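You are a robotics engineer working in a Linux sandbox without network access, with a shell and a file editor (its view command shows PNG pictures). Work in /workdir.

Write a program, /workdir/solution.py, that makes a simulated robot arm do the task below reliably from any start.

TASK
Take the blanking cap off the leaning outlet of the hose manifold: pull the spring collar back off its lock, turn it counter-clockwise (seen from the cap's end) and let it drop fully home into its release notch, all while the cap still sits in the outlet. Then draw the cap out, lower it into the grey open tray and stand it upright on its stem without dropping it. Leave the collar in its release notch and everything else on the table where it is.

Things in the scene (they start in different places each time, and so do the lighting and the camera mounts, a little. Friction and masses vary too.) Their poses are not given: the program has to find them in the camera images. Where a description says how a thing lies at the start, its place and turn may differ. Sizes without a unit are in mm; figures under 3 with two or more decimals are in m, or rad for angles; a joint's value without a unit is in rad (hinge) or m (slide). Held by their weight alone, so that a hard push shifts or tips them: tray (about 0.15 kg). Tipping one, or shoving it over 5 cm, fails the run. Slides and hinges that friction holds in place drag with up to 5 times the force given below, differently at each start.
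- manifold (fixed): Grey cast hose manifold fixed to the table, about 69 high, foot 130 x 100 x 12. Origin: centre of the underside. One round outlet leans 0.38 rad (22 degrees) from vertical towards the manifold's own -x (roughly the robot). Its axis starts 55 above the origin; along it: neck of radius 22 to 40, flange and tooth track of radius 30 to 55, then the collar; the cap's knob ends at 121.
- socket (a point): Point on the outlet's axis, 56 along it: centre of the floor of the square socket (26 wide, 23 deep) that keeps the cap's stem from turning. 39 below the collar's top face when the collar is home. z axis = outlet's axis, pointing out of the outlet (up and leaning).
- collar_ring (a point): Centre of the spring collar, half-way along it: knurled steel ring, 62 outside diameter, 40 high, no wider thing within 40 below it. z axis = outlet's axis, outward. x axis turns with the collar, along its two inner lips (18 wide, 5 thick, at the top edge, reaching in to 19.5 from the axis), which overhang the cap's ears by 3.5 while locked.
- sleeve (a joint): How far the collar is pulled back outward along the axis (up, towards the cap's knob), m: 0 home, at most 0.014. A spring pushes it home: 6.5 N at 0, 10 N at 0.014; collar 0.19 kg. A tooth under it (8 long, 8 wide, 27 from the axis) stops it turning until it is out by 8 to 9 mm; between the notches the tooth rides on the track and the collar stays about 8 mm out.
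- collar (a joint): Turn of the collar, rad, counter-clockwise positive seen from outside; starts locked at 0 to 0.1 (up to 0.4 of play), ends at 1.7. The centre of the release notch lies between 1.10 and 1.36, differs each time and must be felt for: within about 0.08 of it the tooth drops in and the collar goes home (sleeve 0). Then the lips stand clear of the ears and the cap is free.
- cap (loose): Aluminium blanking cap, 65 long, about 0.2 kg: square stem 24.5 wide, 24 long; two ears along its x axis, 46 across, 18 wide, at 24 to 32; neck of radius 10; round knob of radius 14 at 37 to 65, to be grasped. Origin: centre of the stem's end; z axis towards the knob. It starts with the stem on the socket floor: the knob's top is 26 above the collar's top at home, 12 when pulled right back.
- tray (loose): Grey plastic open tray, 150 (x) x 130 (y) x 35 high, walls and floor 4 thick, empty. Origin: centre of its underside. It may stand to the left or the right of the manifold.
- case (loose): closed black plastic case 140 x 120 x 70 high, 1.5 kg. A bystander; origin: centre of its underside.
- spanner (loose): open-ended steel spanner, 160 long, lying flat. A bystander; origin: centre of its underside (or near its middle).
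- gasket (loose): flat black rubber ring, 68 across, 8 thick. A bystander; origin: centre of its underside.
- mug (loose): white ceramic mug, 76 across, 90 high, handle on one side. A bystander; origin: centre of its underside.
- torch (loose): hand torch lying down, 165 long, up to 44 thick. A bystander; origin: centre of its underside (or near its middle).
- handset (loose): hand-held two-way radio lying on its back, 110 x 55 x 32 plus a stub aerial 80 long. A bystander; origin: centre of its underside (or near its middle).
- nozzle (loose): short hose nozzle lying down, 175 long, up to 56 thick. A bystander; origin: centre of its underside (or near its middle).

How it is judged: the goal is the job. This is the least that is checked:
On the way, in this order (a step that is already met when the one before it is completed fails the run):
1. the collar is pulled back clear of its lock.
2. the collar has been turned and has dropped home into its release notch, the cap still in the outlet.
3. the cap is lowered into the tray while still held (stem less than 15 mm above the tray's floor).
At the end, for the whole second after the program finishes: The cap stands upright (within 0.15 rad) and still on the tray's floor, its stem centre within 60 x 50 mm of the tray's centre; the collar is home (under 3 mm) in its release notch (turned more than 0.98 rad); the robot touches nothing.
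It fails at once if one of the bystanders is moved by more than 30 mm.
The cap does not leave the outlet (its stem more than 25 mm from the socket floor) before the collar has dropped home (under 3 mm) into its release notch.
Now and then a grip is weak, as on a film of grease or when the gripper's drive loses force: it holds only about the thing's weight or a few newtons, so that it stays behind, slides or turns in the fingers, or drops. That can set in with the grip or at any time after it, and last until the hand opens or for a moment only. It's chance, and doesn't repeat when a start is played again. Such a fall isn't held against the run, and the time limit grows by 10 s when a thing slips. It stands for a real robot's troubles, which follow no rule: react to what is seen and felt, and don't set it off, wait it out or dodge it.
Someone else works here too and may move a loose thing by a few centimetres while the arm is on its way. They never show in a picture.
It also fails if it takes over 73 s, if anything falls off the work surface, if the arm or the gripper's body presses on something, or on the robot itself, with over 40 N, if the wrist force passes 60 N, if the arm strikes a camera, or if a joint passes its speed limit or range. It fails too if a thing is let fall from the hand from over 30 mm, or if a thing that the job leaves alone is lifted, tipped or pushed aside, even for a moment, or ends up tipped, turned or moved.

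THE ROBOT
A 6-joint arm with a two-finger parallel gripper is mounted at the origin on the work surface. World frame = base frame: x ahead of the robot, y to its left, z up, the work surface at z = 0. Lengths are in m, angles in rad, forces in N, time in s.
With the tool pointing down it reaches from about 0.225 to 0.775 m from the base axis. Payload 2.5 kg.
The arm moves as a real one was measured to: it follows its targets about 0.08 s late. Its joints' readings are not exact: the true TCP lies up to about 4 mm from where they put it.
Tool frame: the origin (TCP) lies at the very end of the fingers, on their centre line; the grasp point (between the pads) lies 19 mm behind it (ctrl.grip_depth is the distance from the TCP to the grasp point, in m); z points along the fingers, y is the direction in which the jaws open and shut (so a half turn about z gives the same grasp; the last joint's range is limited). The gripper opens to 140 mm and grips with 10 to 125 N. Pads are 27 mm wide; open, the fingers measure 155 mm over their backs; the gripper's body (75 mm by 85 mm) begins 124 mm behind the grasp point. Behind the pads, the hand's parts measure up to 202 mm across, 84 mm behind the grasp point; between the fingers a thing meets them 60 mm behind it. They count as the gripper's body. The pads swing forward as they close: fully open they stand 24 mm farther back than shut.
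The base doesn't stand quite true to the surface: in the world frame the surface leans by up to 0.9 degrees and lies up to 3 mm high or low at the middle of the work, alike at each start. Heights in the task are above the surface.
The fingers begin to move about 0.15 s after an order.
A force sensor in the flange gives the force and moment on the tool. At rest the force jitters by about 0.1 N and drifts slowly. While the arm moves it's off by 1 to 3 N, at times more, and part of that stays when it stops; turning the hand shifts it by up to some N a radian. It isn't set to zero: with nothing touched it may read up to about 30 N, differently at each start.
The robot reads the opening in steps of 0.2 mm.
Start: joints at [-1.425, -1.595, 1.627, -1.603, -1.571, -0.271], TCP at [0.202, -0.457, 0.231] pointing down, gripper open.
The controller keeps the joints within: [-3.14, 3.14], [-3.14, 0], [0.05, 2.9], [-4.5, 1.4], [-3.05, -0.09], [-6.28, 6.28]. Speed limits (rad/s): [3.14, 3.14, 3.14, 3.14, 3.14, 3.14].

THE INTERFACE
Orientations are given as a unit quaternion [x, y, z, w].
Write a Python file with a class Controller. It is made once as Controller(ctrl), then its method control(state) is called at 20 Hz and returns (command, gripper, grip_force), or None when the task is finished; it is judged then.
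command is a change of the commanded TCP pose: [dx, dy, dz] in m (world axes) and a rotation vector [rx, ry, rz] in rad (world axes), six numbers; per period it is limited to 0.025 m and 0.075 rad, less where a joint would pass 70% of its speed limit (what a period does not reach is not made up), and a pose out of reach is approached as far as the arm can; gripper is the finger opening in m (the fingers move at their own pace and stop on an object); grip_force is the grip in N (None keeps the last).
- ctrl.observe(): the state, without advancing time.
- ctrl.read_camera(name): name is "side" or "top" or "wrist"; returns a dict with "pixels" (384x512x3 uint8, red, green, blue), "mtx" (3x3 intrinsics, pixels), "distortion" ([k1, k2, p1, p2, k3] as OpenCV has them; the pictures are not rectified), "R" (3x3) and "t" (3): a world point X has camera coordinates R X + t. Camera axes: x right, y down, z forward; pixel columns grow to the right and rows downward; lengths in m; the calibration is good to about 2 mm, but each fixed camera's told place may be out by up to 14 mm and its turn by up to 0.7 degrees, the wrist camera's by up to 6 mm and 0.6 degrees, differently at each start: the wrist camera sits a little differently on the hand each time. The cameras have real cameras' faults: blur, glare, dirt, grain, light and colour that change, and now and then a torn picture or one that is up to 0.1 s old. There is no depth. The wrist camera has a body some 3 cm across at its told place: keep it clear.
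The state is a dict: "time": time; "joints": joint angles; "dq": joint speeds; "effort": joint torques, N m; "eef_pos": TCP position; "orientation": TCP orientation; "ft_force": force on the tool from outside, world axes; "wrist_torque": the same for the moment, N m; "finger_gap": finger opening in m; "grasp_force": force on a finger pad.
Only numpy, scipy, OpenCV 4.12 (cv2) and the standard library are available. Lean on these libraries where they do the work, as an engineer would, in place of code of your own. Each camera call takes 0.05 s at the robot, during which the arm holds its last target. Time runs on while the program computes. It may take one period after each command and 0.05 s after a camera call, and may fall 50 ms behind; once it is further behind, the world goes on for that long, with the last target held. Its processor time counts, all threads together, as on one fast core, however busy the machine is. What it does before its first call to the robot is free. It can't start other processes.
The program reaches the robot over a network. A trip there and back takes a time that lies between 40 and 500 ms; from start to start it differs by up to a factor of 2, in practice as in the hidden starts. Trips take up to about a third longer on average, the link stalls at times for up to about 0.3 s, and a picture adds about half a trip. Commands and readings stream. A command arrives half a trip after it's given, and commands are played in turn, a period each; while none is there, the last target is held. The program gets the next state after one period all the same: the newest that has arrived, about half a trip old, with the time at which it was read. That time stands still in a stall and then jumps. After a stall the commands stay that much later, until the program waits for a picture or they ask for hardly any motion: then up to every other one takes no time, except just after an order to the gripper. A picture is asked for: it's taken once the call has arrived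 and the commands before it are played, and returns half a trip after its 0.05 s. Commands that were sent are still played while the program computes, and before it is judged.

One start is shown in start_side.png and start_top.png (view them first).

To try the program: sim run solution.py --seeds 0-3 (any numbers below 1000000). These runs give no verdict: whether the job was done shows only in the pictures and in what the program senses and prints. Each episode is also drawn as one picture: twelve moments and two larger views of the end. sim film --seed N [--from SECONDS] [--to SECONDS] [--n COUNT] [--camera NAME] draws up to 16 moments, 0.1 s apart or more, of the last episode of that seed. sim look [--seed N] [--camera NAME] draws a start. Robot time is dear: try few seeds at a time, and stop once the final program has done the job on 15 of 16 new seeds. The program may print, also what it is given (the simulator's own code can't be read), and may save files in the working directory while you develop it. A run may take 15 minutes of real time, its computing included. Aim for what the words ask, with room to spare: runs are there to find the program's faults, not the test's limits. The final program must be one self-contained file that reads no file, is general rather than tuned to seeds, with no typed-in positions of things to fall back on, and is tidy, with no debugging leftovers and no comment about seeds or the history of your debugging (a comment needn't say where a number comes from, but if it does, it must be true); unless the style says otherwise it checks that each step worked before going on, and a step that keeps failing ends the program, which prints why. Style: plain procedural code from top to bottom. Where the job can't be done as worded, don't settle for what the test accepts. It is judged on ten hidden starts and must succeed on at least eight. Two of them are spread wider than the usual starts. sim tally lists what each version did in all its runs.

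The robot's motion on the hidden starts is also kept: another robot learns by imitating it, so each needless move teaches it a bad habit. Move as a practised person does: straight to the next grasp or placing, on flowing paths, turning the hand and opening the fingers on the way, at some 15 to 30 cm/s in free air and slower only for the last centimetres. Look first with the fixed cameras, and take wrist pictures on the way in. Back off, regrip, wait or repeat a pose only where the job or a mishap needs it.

View /workdir/start_side.png

View /workdir/start_top.png

```bash
cd /workdir; ls -la; sim --help; sim run --help; sim look --help; sim film --help; nproc; python3 -c "import cv2,scipy,sys;print(cv2.__version__,scipy.__version__,sys.version)"; pip list 2>/dev/null
```

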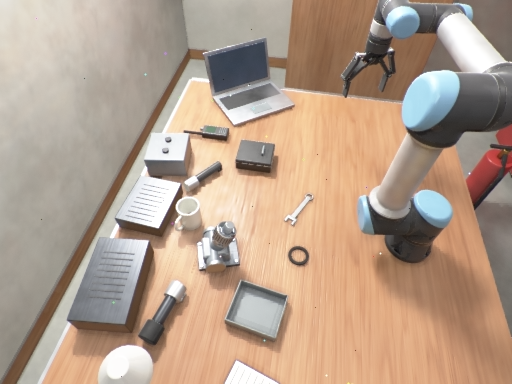

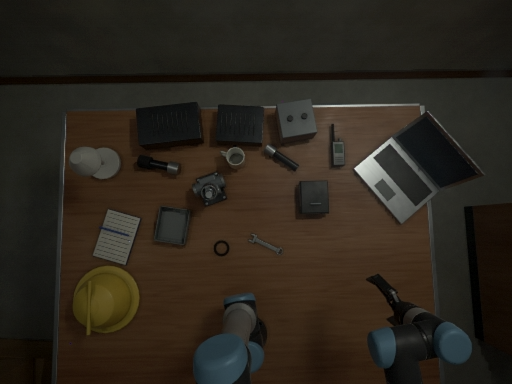

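```text
total 460
drwxr-xr-x  3 agent agent   4096 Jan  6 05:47 .
drwxr-xr-x 23 root  root    4096 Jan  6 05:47 ..
drwxr-xr-x  2 agent agent   4096 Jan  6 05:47 pics
-rw-r--r--  1 agent agent 243555 Jan  1  1970 start_side.png
-rw-r--r--  1 agent agent 209805 Jan  1  1970 start_top.png
usage: sim [-h] {run,look,film,tally} ...

positional arguments:
  {run,look,film,tally}

options:
  -h, --help            show this help message and exit
usage: sim run [-h] [--seeds SEEDS] [--film] program

positional arguments:
  program

options:
  -h, --help     show this help message and exit
  --seeds SEEDS
  --film
usage: sim look [-h] [--seed SEED] [--camera CAMERA]

options:
  -h, --help       show this help message and exit
  --seed SEED
  --camera CAMERA
usage: sim film [-h] [--seed SEED] [--from START] [--to STOP] [--n N]
                [--camera CAMERA]

options:
  -h, --help       show this help message and exit
  --seed SEED
  --from START
  --to STOP
  --n N
  --camera CAMERA
4
4.12.0 1.16.1 3.13.15 (main, Aug  5 2026, 12:25:43) [GCC 15.3.0]
```

```bash
cd /workdir; for s in 0 1 2 3 4 5; do sim look --seed $s; done; sim look --seed 0 --camera wrist; ls pics; sim tally; python3 -c "import matplotlib" ; python3 -c "import PIL"
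```

```text
picture: /workdir/pics/look_1.png
picture: /workdir/pics/look_2.png
picture: /workdir/pics/look_3.png
picture: /workdir/pics/look_4.png
picture: /workdir/pics/look_5.png
picture: /workdir/pics/look_6.png
picture: /workdir/pics/look_7.png
look_1.png
look_2.png
look_3.png
look_4.png
look_5.png
look_6.png
look_7.png
no runs yet
Traceback (most recent call last):
  File "<string>", line 1, in <module>
    import matplotlib
ModuleNotFoundError: No module named 'matplotlib'
```

```bash
cd /workdir; python3 -c "
import cv2,numpy as np
ims=[cv2.imread(f'pics/look_{i}.png') for i in range(1,8)]
print([i.shape for i in ims])
"
```

View /workdir/pics/look_1.png

View /workdir/pics/look_7.png

```text
[(384, 512, 3), (384, 512, 3), (384, 512, 3), (384, 512, 3), (384, 512, 3), (384, 512, 3), (384, 512, 3)]
```

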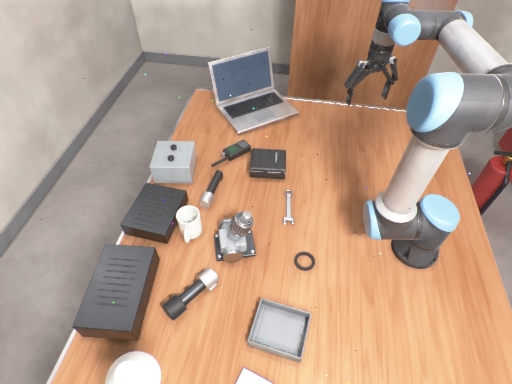

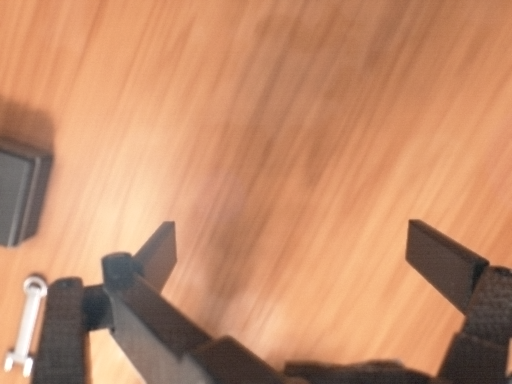

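```bash
cd /workdir; mkdir -p data dev; cat > dev/probe0.py <<'E'
import numpy as np, pickle, time, os
class Controller:
    def __init__(s, ctrl):
        s.c=ctrl
    def control(s, st):
        d={'st':st}
        t=[s.c.observe()['time']]
        for n in ('side','top','wrist'):
            d[n]=s.c.read_camera(n); t.append(s.c.observe()['time'])
        print(t, st, s.c.grip_depth, [a for a in dir(s.c) if not a.startswith('_')])
        for n in ('side','top','wrist'):
            print(n,{k:np.round(v,4).tolist() for k,v in d[n].items() if k!='pixels'}, -np.array(d[n]['R']).T@d[n]['t'])
        pickle.dump(d,open('/workdir/data/p0_%d.pkl'%int(abs(d['side']['t'][0])*1e7),'wb'))
        return None
E
sim run dev/probe0.py --seeds 0-1; ls data
python3 -c "
import cv2,numpy as np
ims=[cv2.imread(f'pics/look_{i}.png') for i in range(1,7)]
cv2.imwrite('dev/m.png',np.vstack([np.hstack(ims[:3]),np.hstack(ims[3:])]))
"
```

View /workdir/dev/m.png

```text
seed 0: ran (1.63 s)
  peaks (forces smoothed over 0.04 s; joint_speed as a share of its limit): {'wrist_N': 0.01, 'joint_speed': 0.0}
  printed:
    [0.0, 0.0917, 0.2083, 0.3167] {'time': 0.0, 'joints': array([-1.425324, -1.594512,  1.627248, -1.603488, -1.5708  , -0.271368]), 'dq': array([ 1.21727820e-03, -4.60069200e-04, -1.34416313e-03, -1.62158309e-03,
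           -1.28965430e-03, -4.71008654e-05]), 'effort': array([-2.66242435e-02, -2.22098906e+01, -2.37249397e+01, -2.66536215e+00,
           -4.33981451e-04,  5.73882531e-03]), 'eef_pos': array([ 0.20241   , -0.45718419,  0.23117984]), 'orientation': array([ 8.38114956e-01, -5.45493648e-01, -1.60327861e-05, -1.54123023e-05]), 'ft_force': array([  9.44839268,  18.01675158, -30.16893204]), 'wrist_torque': array([ 0.57107918, -0.03591656,  0.15836535]), 'grasp_force': 0.0, 'finger_gap': 0.14} 0.0188 ['MotionError', 'grip_depth', 'observe', 'read_camera']
    side {'mtx': [[345.864, 0.0, 254.46], [0.0, 345.44, 193.212], [0.0, 0.0, 1.0]], 'distortion': [-0.0535, 0.0622, 0.0, 0.0009, -0.0204], 'R': [[-0.9861, -0.1648, 0.0206], [-0.1394, 0.7538, -0.6421], [0.0903, -0.6361, -0.7663]], 't': [0.5301, 0.1813, 1.1541]} [0.44381933 0.68478993 0.98995089]
    top {'mtx': [[280.2507, 0.0, 260.0973], [0.0, 280.2507, 199.5587], [0.0, 0.0, 1.0]], 'distortion': [0.0, 0.0, 0.0, 0.0, 0.0], 'R': [[-0.013, -0.9999, -0.003], [-0.9954, 0.0133, -0.0951], [0.0951, 0.0017, -0.9955]], 't': [-0.0591, 0.5639, 1.1886]} [ 0.4475076  -0.06860625  1.23667547]
    wrist {'mtx': [[346.208, 0.0, 255.5], [0.0, 350.0587, 191.5], [0.0, 0.0, 1.0]], 'distortion': [-0.0766, 0.06, 0.0, 0.0, 0.0], 'R': [[-0.9144, -0.4048, 0.0001], [-0.396, 0.8947, 0.2065], [-0.0837, 0.1888, -0.9784]], 't': [0.0199, 0.4619, 0.5619]} [ 0.24813605 -0.51127039  0.45443333]
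seed 1: ran (1.67 s)
  peaks (forces smoothed over 0.04 s; joint_speed as a share of its limit): {'wrist_N': 0.01, 'joint_speed': 0.0}
  printed:
    [0.0, 0.1, 0.225, 0.35] {'time': 0.0, 'joints': array([-1.4253  , -1.594488,  1.6272  , -1.603524, -1.570788, -0.271284]), 'dq': array([-0.00013352,  0.00049215, -0.00105606, -0.00088991,  0.00246919,
            0.0016573 ]), 'effort': array([-2.35823476e-02, -2.22282849e+01, -2.37179971e+01, -2.66327897e+00,
            1.50668434e-02,  1.31906385e-02]), 'eef_pos': array([ 0.20242957, -0.45720954,  0.23119548]), 'orientation': array([ 8.38098591e-01, -5.45518791e-01,  8.30525505e-06,  3.12553298e-06]), 'ft_force': array([  2.64346898, -17.27789425,  -7.78221916]), 'wrist_torque': array([0.04958273, 0.01141971, 0.00531007]), 'grasp_force': 0.0, 'finger_gap': 0.14} 0.0188 ['MotionError', 'grip_depth', 'observe', 'read_camera']
    side {'mtx': [[345.864, 0.0, 254.46], [0.0, 345.44, 193.212], [0.0, 0.0, 1.0]], 'distortion': [-0.0535, 0.0622, 0.0, 0.0009, -0.0204], 'R': [[-0.9921, -0.125, -0.0089], [-0.0903, 0.7619, -0.6414], [0.087, -0.6356, -0.7671]], 't': [0.5364, 0.153, 1.1764]} [0.44364607 0.69821956 1.00539023]
    top {'mtx': [[280.2507, 0.0, 260.0973], [0.0, 280.2507, 199.5587], [0.0, 0.0, 1.0]], 'distortion': [0.0, 0.0, 0.0, 0.0, 0.0], 'R': [[-0.0198, -0.9997, -0.0125], [-0.9942, 0.021, -0.105], [0.1053, 0.0104, -0.9944]], 't': [-0.0311, 0.5504, 1.2008]} [ 0.4201427  -0.0550787   1.25150796]
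    wrist {'mtx': [[346.208, 0.0, 255.5], [0.0, 350.0587, 191.5], [0.0, 0.0, 1.0]], 'distortion': [-0.0766, 0.06, 0.0, 0.0, 0.0], 'R': [[-0.9144, -0.4048, 0.0001], [-0.396, 0.8947, 0.2065], [-0.0837, 0.1888, -0.9784]], 't': [0.0199, 0.4619, 0.5619]} [ 0.24813973 -0.51126936  0.45442991]
2 run
p0_5301383.pkl
p0_5363844.pkl
```

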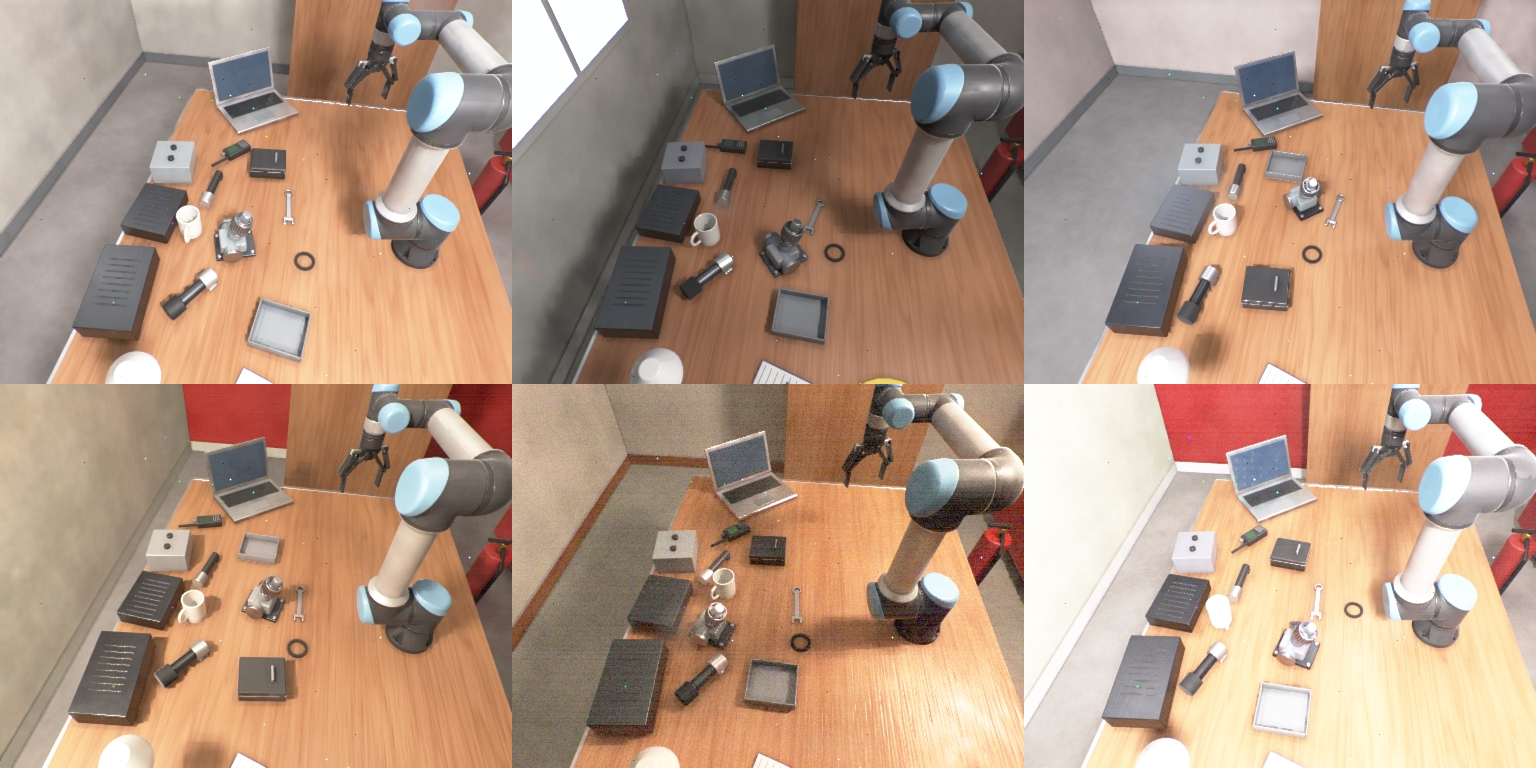

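```bash
cd /workdir; rm data/*; cat > dev/probe0.py <<'E'
import numpy as np, pickle, time, os
class Controller:
    def __init__(s, ctrl):
        s.c=ctrl
    def control(s, st):
        d={'st':st}
        for n in ('side','top'):
            d[n]=s.c.read_camera(n)
        k=int(abs(d['side']['t'][0])*1e7)
        print('id',k, s.c.observe()['time'])
        pickle.dump(d,open('/workdir/data/p0_%d.pkl'%k,'wb'))
        return None
E
sim run dev/probe0.py --seeds 0-15 > dev/log0.txt; cat > dev/ren.py <<'E'
import re,os,sys
seed=None
for l in open(sys.argv[1]):
    m=re.match(r'seed (\d+)',l)
    if m: seed=int(m.group(1))
    m=re.match(r'\s+id (\d+)',l)
    if m: os.rename(f'data/p0_{m.group(1)}.pkl',f'data/fix_{seed}.pkl')
E
python3 dev/ren.py dev/log0.txt; grep -E 'id|ran' dev/log0.txt | paste - -; python3 -c "
import cv2,numpy as np,pickle
ds=[pickle.load(open(f'data/fix_{i}.pkl','rb')) for i in range(16)]
for n in ('side','top'):
  ims=[d[n]['pixels'][:,:,::-1] for d in ds]
  if n=='side': ims=[cv2.resize(i[110:384,130:404],None,fx=1.7,fy=1.7,interpolation=cv2.INTER_CUBIC) for i in ims]
  else: ims=[cv2.resize(i[100:300,130:370],None,fx=2,fy=2,interpolation=cv2.INTER_CUBIC) for i in ims]
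  cv2.imwrite(f'dev/m_{n}.png',np.vstack([np.hstack(ims[k:k+4]) for k in range(0,16,4)]))
"
```

View /workdir/dev/m_side.png

View /workdir/dev/m_top.png

```text
seed 0: ran (1.52 s)	    id 5301383 0.2083
seed 1: ran (1.55 s)	    id 5363844 0.225
seed 2: ran (1.59 s)	    id 5586749 0.2583
seed 3: ran (1.52 s)	    id 5216536 0.2083
seed 4: ran (1.52 s)	    id 5170991 0.2083
seed 5: ran (1.52 s)	    id 5335009 0.2083
seed 6: ran (1.55 s)	    id 5218385 0.225
seed 7: ran (1.52 s)	    id 5291494 0.2083
seed 8: ran (1.57 s)	    id 5318148 0.25
seed 9: ran (1.58 s)	    id 5465829 0.2583
seed 10: ran (1.57 s)	    id 5387863 0.2417
seed 11: ran (1.53 s)	    id 5324114 0.2083
seed 12: ran (1.52 s)	    id 5508802 0.2083
seed 13: ran (1.55 s)	    id 5240701 0.225
seed 14: ran (1.53 s)	    id 5420765 0.2167
seed 15: ran (1.57 s)	    id 5384105 0.25
```

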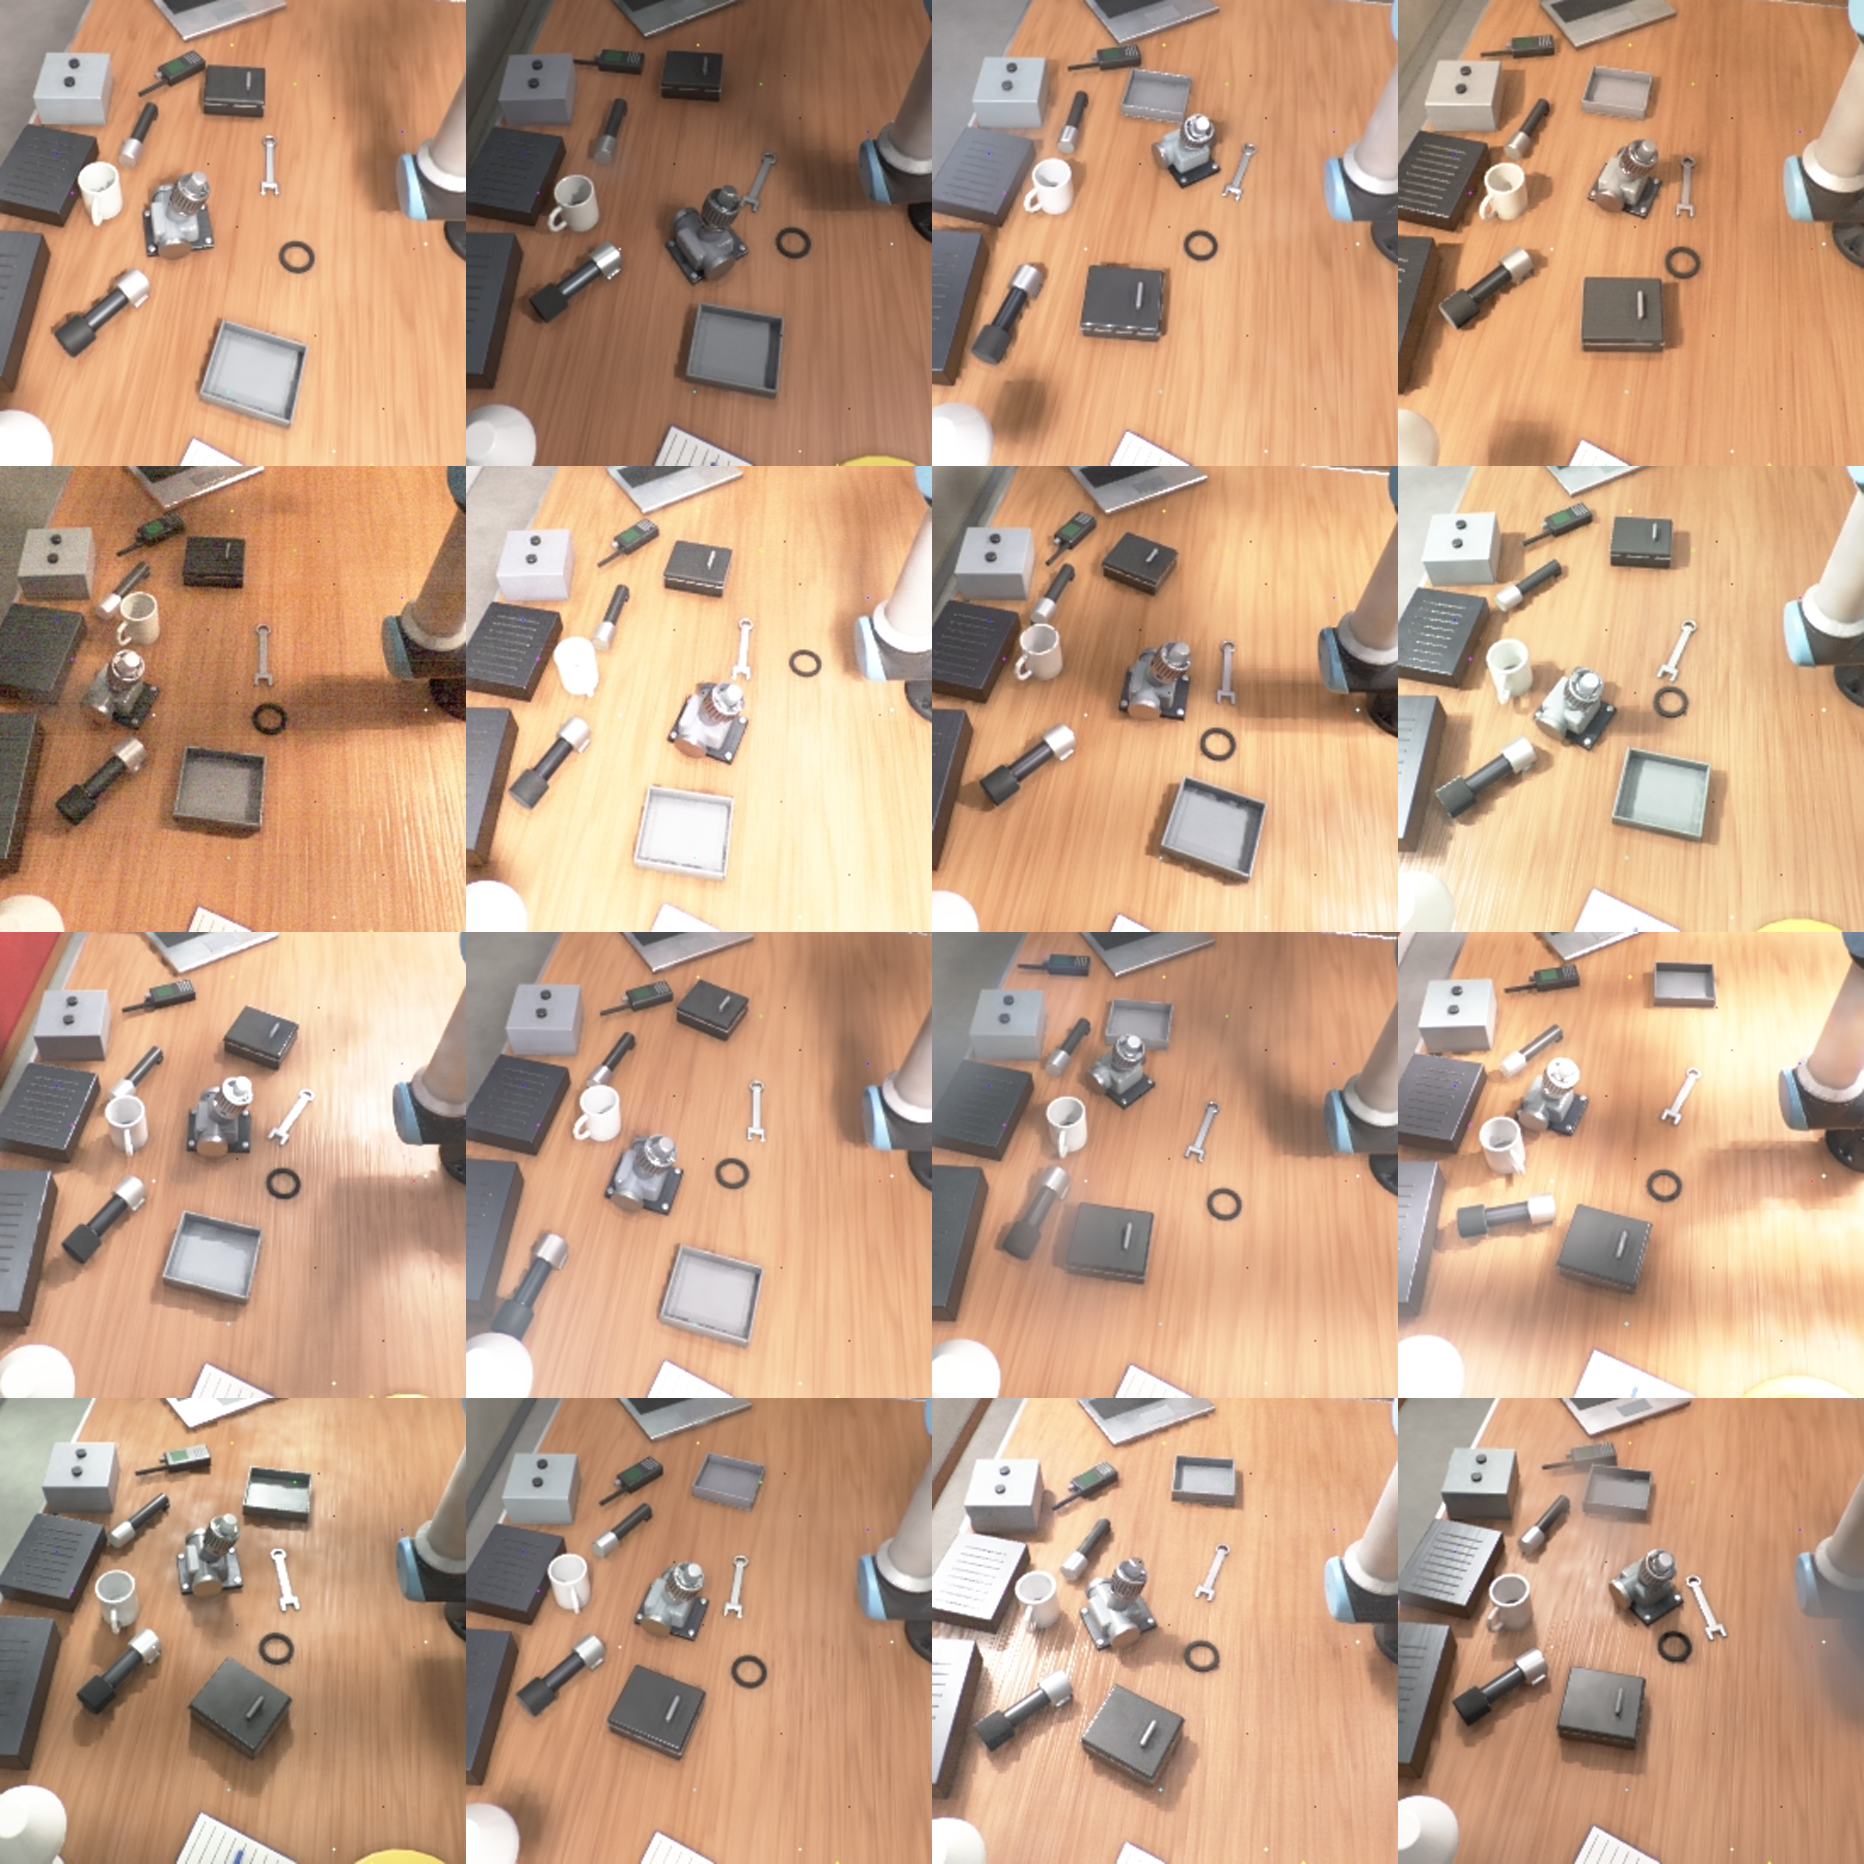

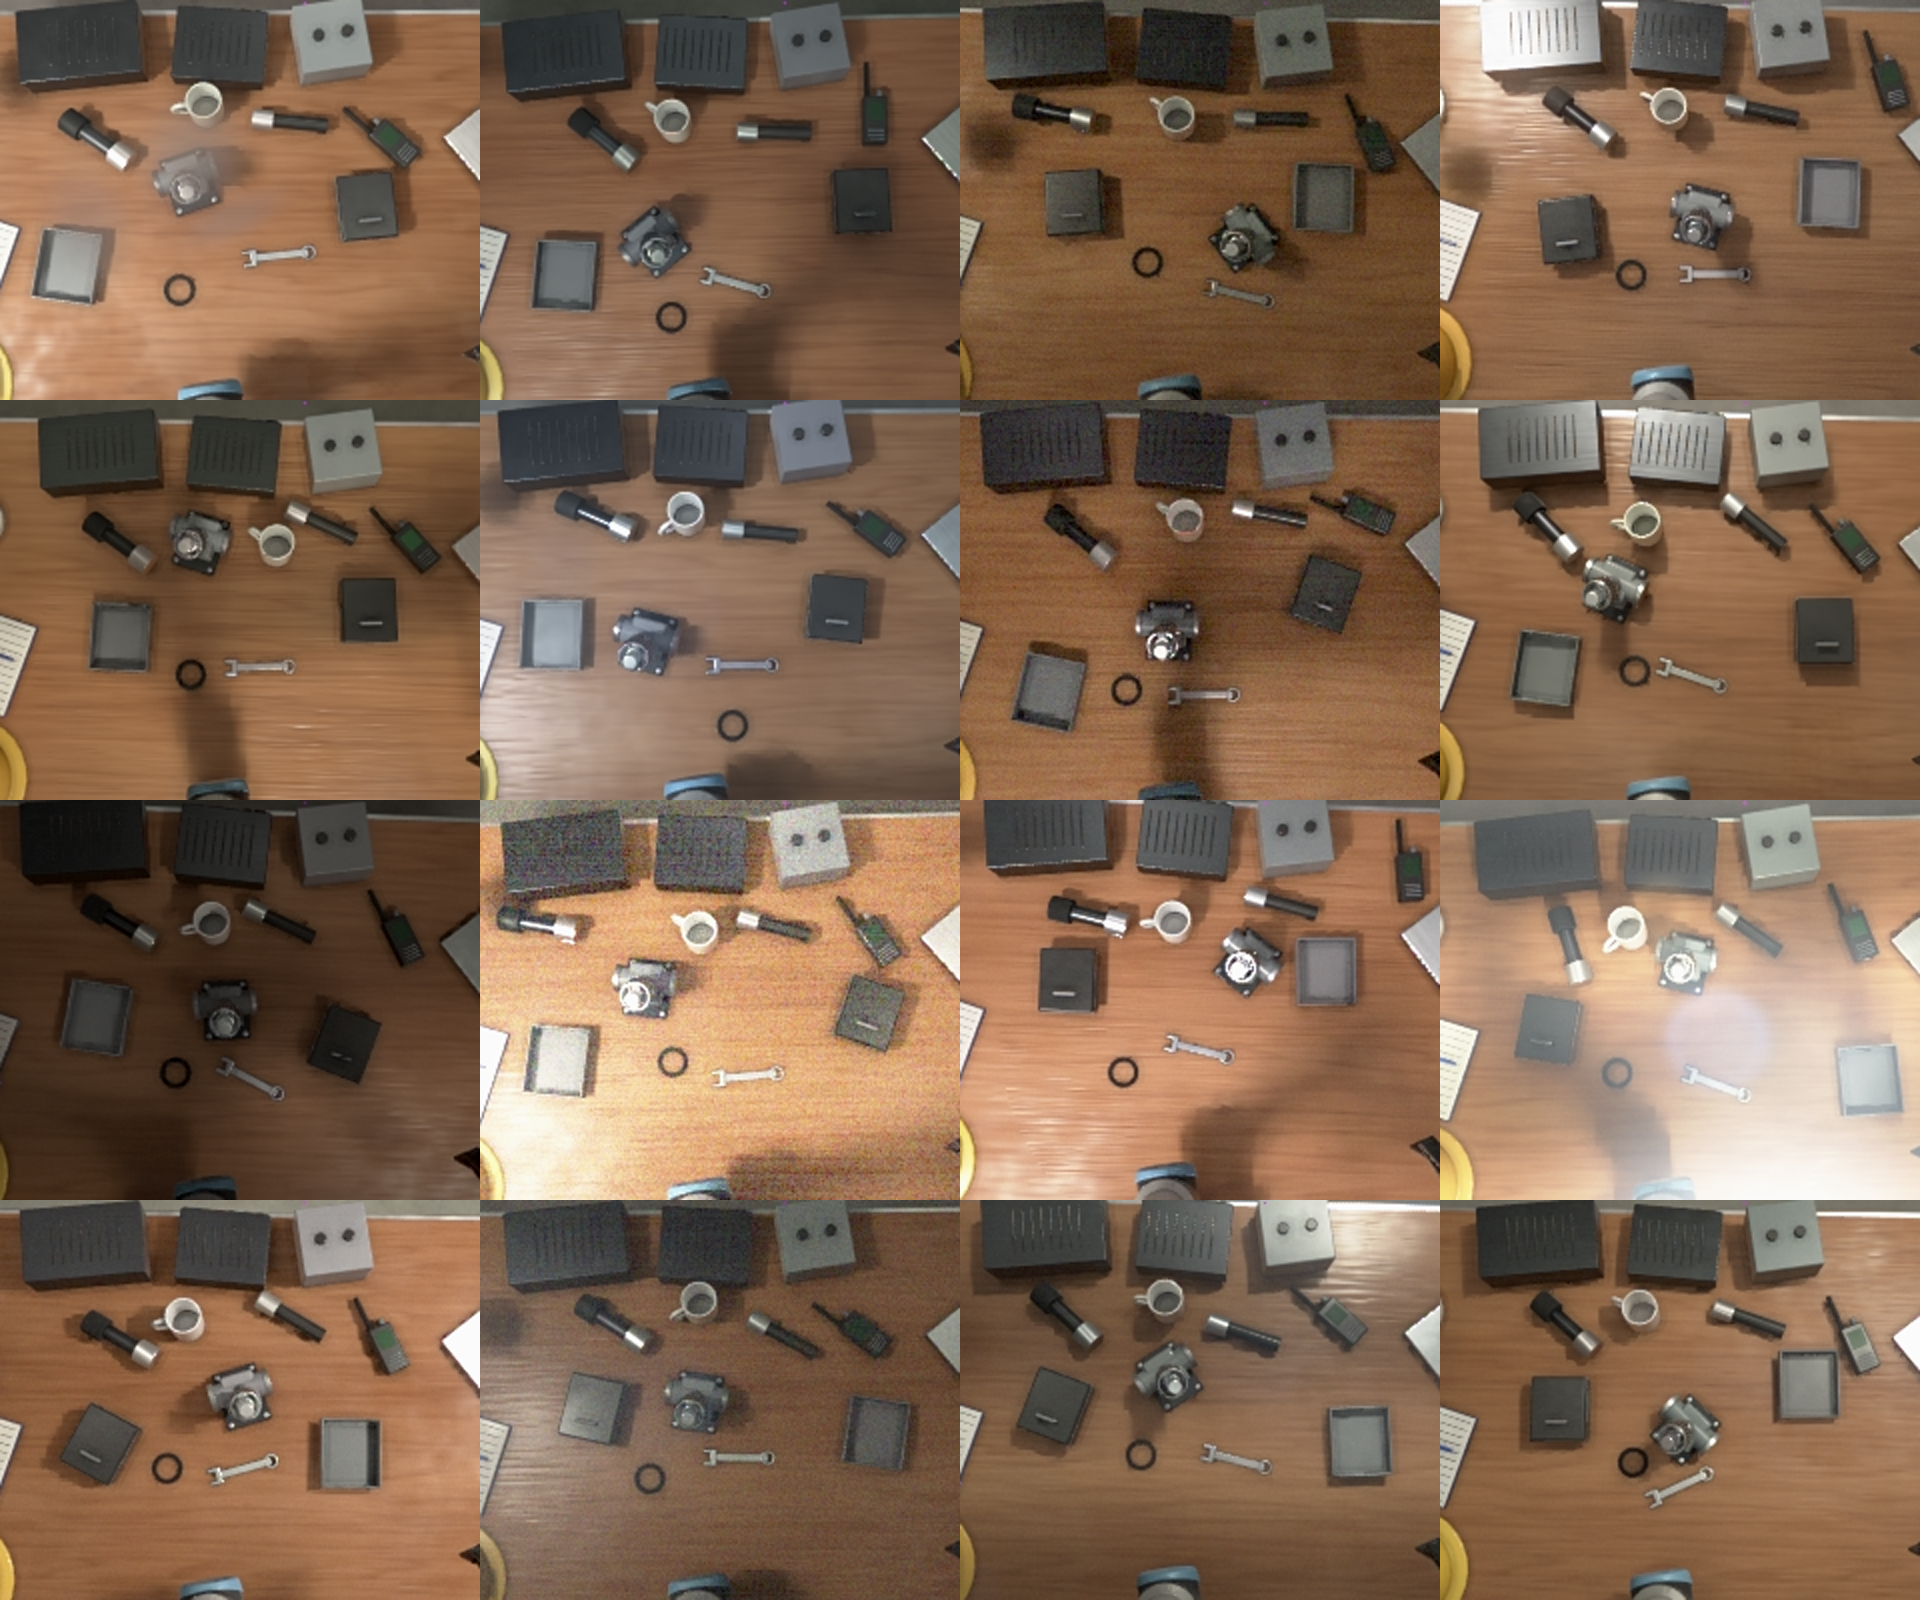

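```bash
cd /workdir; python3 -c "
import pickle,numpy as np
for s,(u,v) in ((6,(233.5,215)),(3,(130+261/2,100+215/2))):
  c=pickle.load(open(f'data/fix_{s}.pkl','rb'))['top']
  R=np.array(c['R']);C=-R.T@c['t'];d=R.T@np.linalg.solve(c['mtx'],[u,v,1]);print(C+d*(0.03-C[2])/d[2])
"
cat > dev/probe1.py <<'E'
import numpy as np, pickle
from scipy.spatial.transform import Rotation as Rot, Slerp
class Controller:
    def __init__(s, ctrl):
        s.c=ctrl; s.g=None; s.out=[]; s.log=[]
    def control(s, st):
        s.st=st; s.log.append(st)
        if s.g is None: s.g=s.run()
        return next(s.g,None)
    def move(s,p,R,g,T):
        n=int(T*20); sl=Slerp([0,1],Rot.concatenate([s.R,R])); p0=s.p.copy()
        for i in range(1,n+1):
            u=i/n; u=u*u*(3-2*u)
            q=p0+(p-p0)*u; Q=sl(u)
            yield np.r_[q-s.p,(Q*s.R.inv()).as_rotvec()],g,40
            s.p=q; s.R=Q
        for i in range(6): yield np.zeros(6),g,40
    def run(s):
        s.p=np.array(s.st['eef_pos']); s.R=Rot.from_quat(s.st['orientation'])
        s.out.append((s.st,s.c.read_camera('wrist')))
        M=np.array([MX,MY,0.])
        down=Rot.from_euler('x',np.pi)
        def pose(az,tilt,roll,d,h=0.07):
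            R=Rot.from_euler('z',az)*Rot.from_euler('y',-tilt)*down*Rot.from_euler('z',roll)
            return M+[0,0,h]-R.apply([0,0,d]),R
        for a,g,T in [((0,0,0,0.2),.14,2.5),((0,.38,0,.2,.055),.1,1.2),((0,.38,0,.15,.055),.1,.6),((0,.38,.6,.15,.055),.085,1),((0,.38,-.6,.15,.055),.062,1.4),((1.2,.6,1.2,.15),.14,1.8),((-1.2,.6,-1.2,.15),.14,2.5),((0,-.3,0,.15),.028,2)]:
            yield from s.move(*pose(*a),g,T)
            s.out.append((s.st,s.c.read_camera('wrist')))
            print(np.round(s.st['joints'],2),np.round(s.st['eef_pos']-s.p,4),s.st['finger_gap'],np.round(s.st['ft_force'],1),np.round(s.st['wrist_torque'],2))
        pickle.dump((s.out,s.log),open('/workdir/data/survey.pkl','wb'))
E
```

```text
[0.48942855 0.04324839 0.03      ]
[ 0.50265843 -0.0484707   0.03      ]
```

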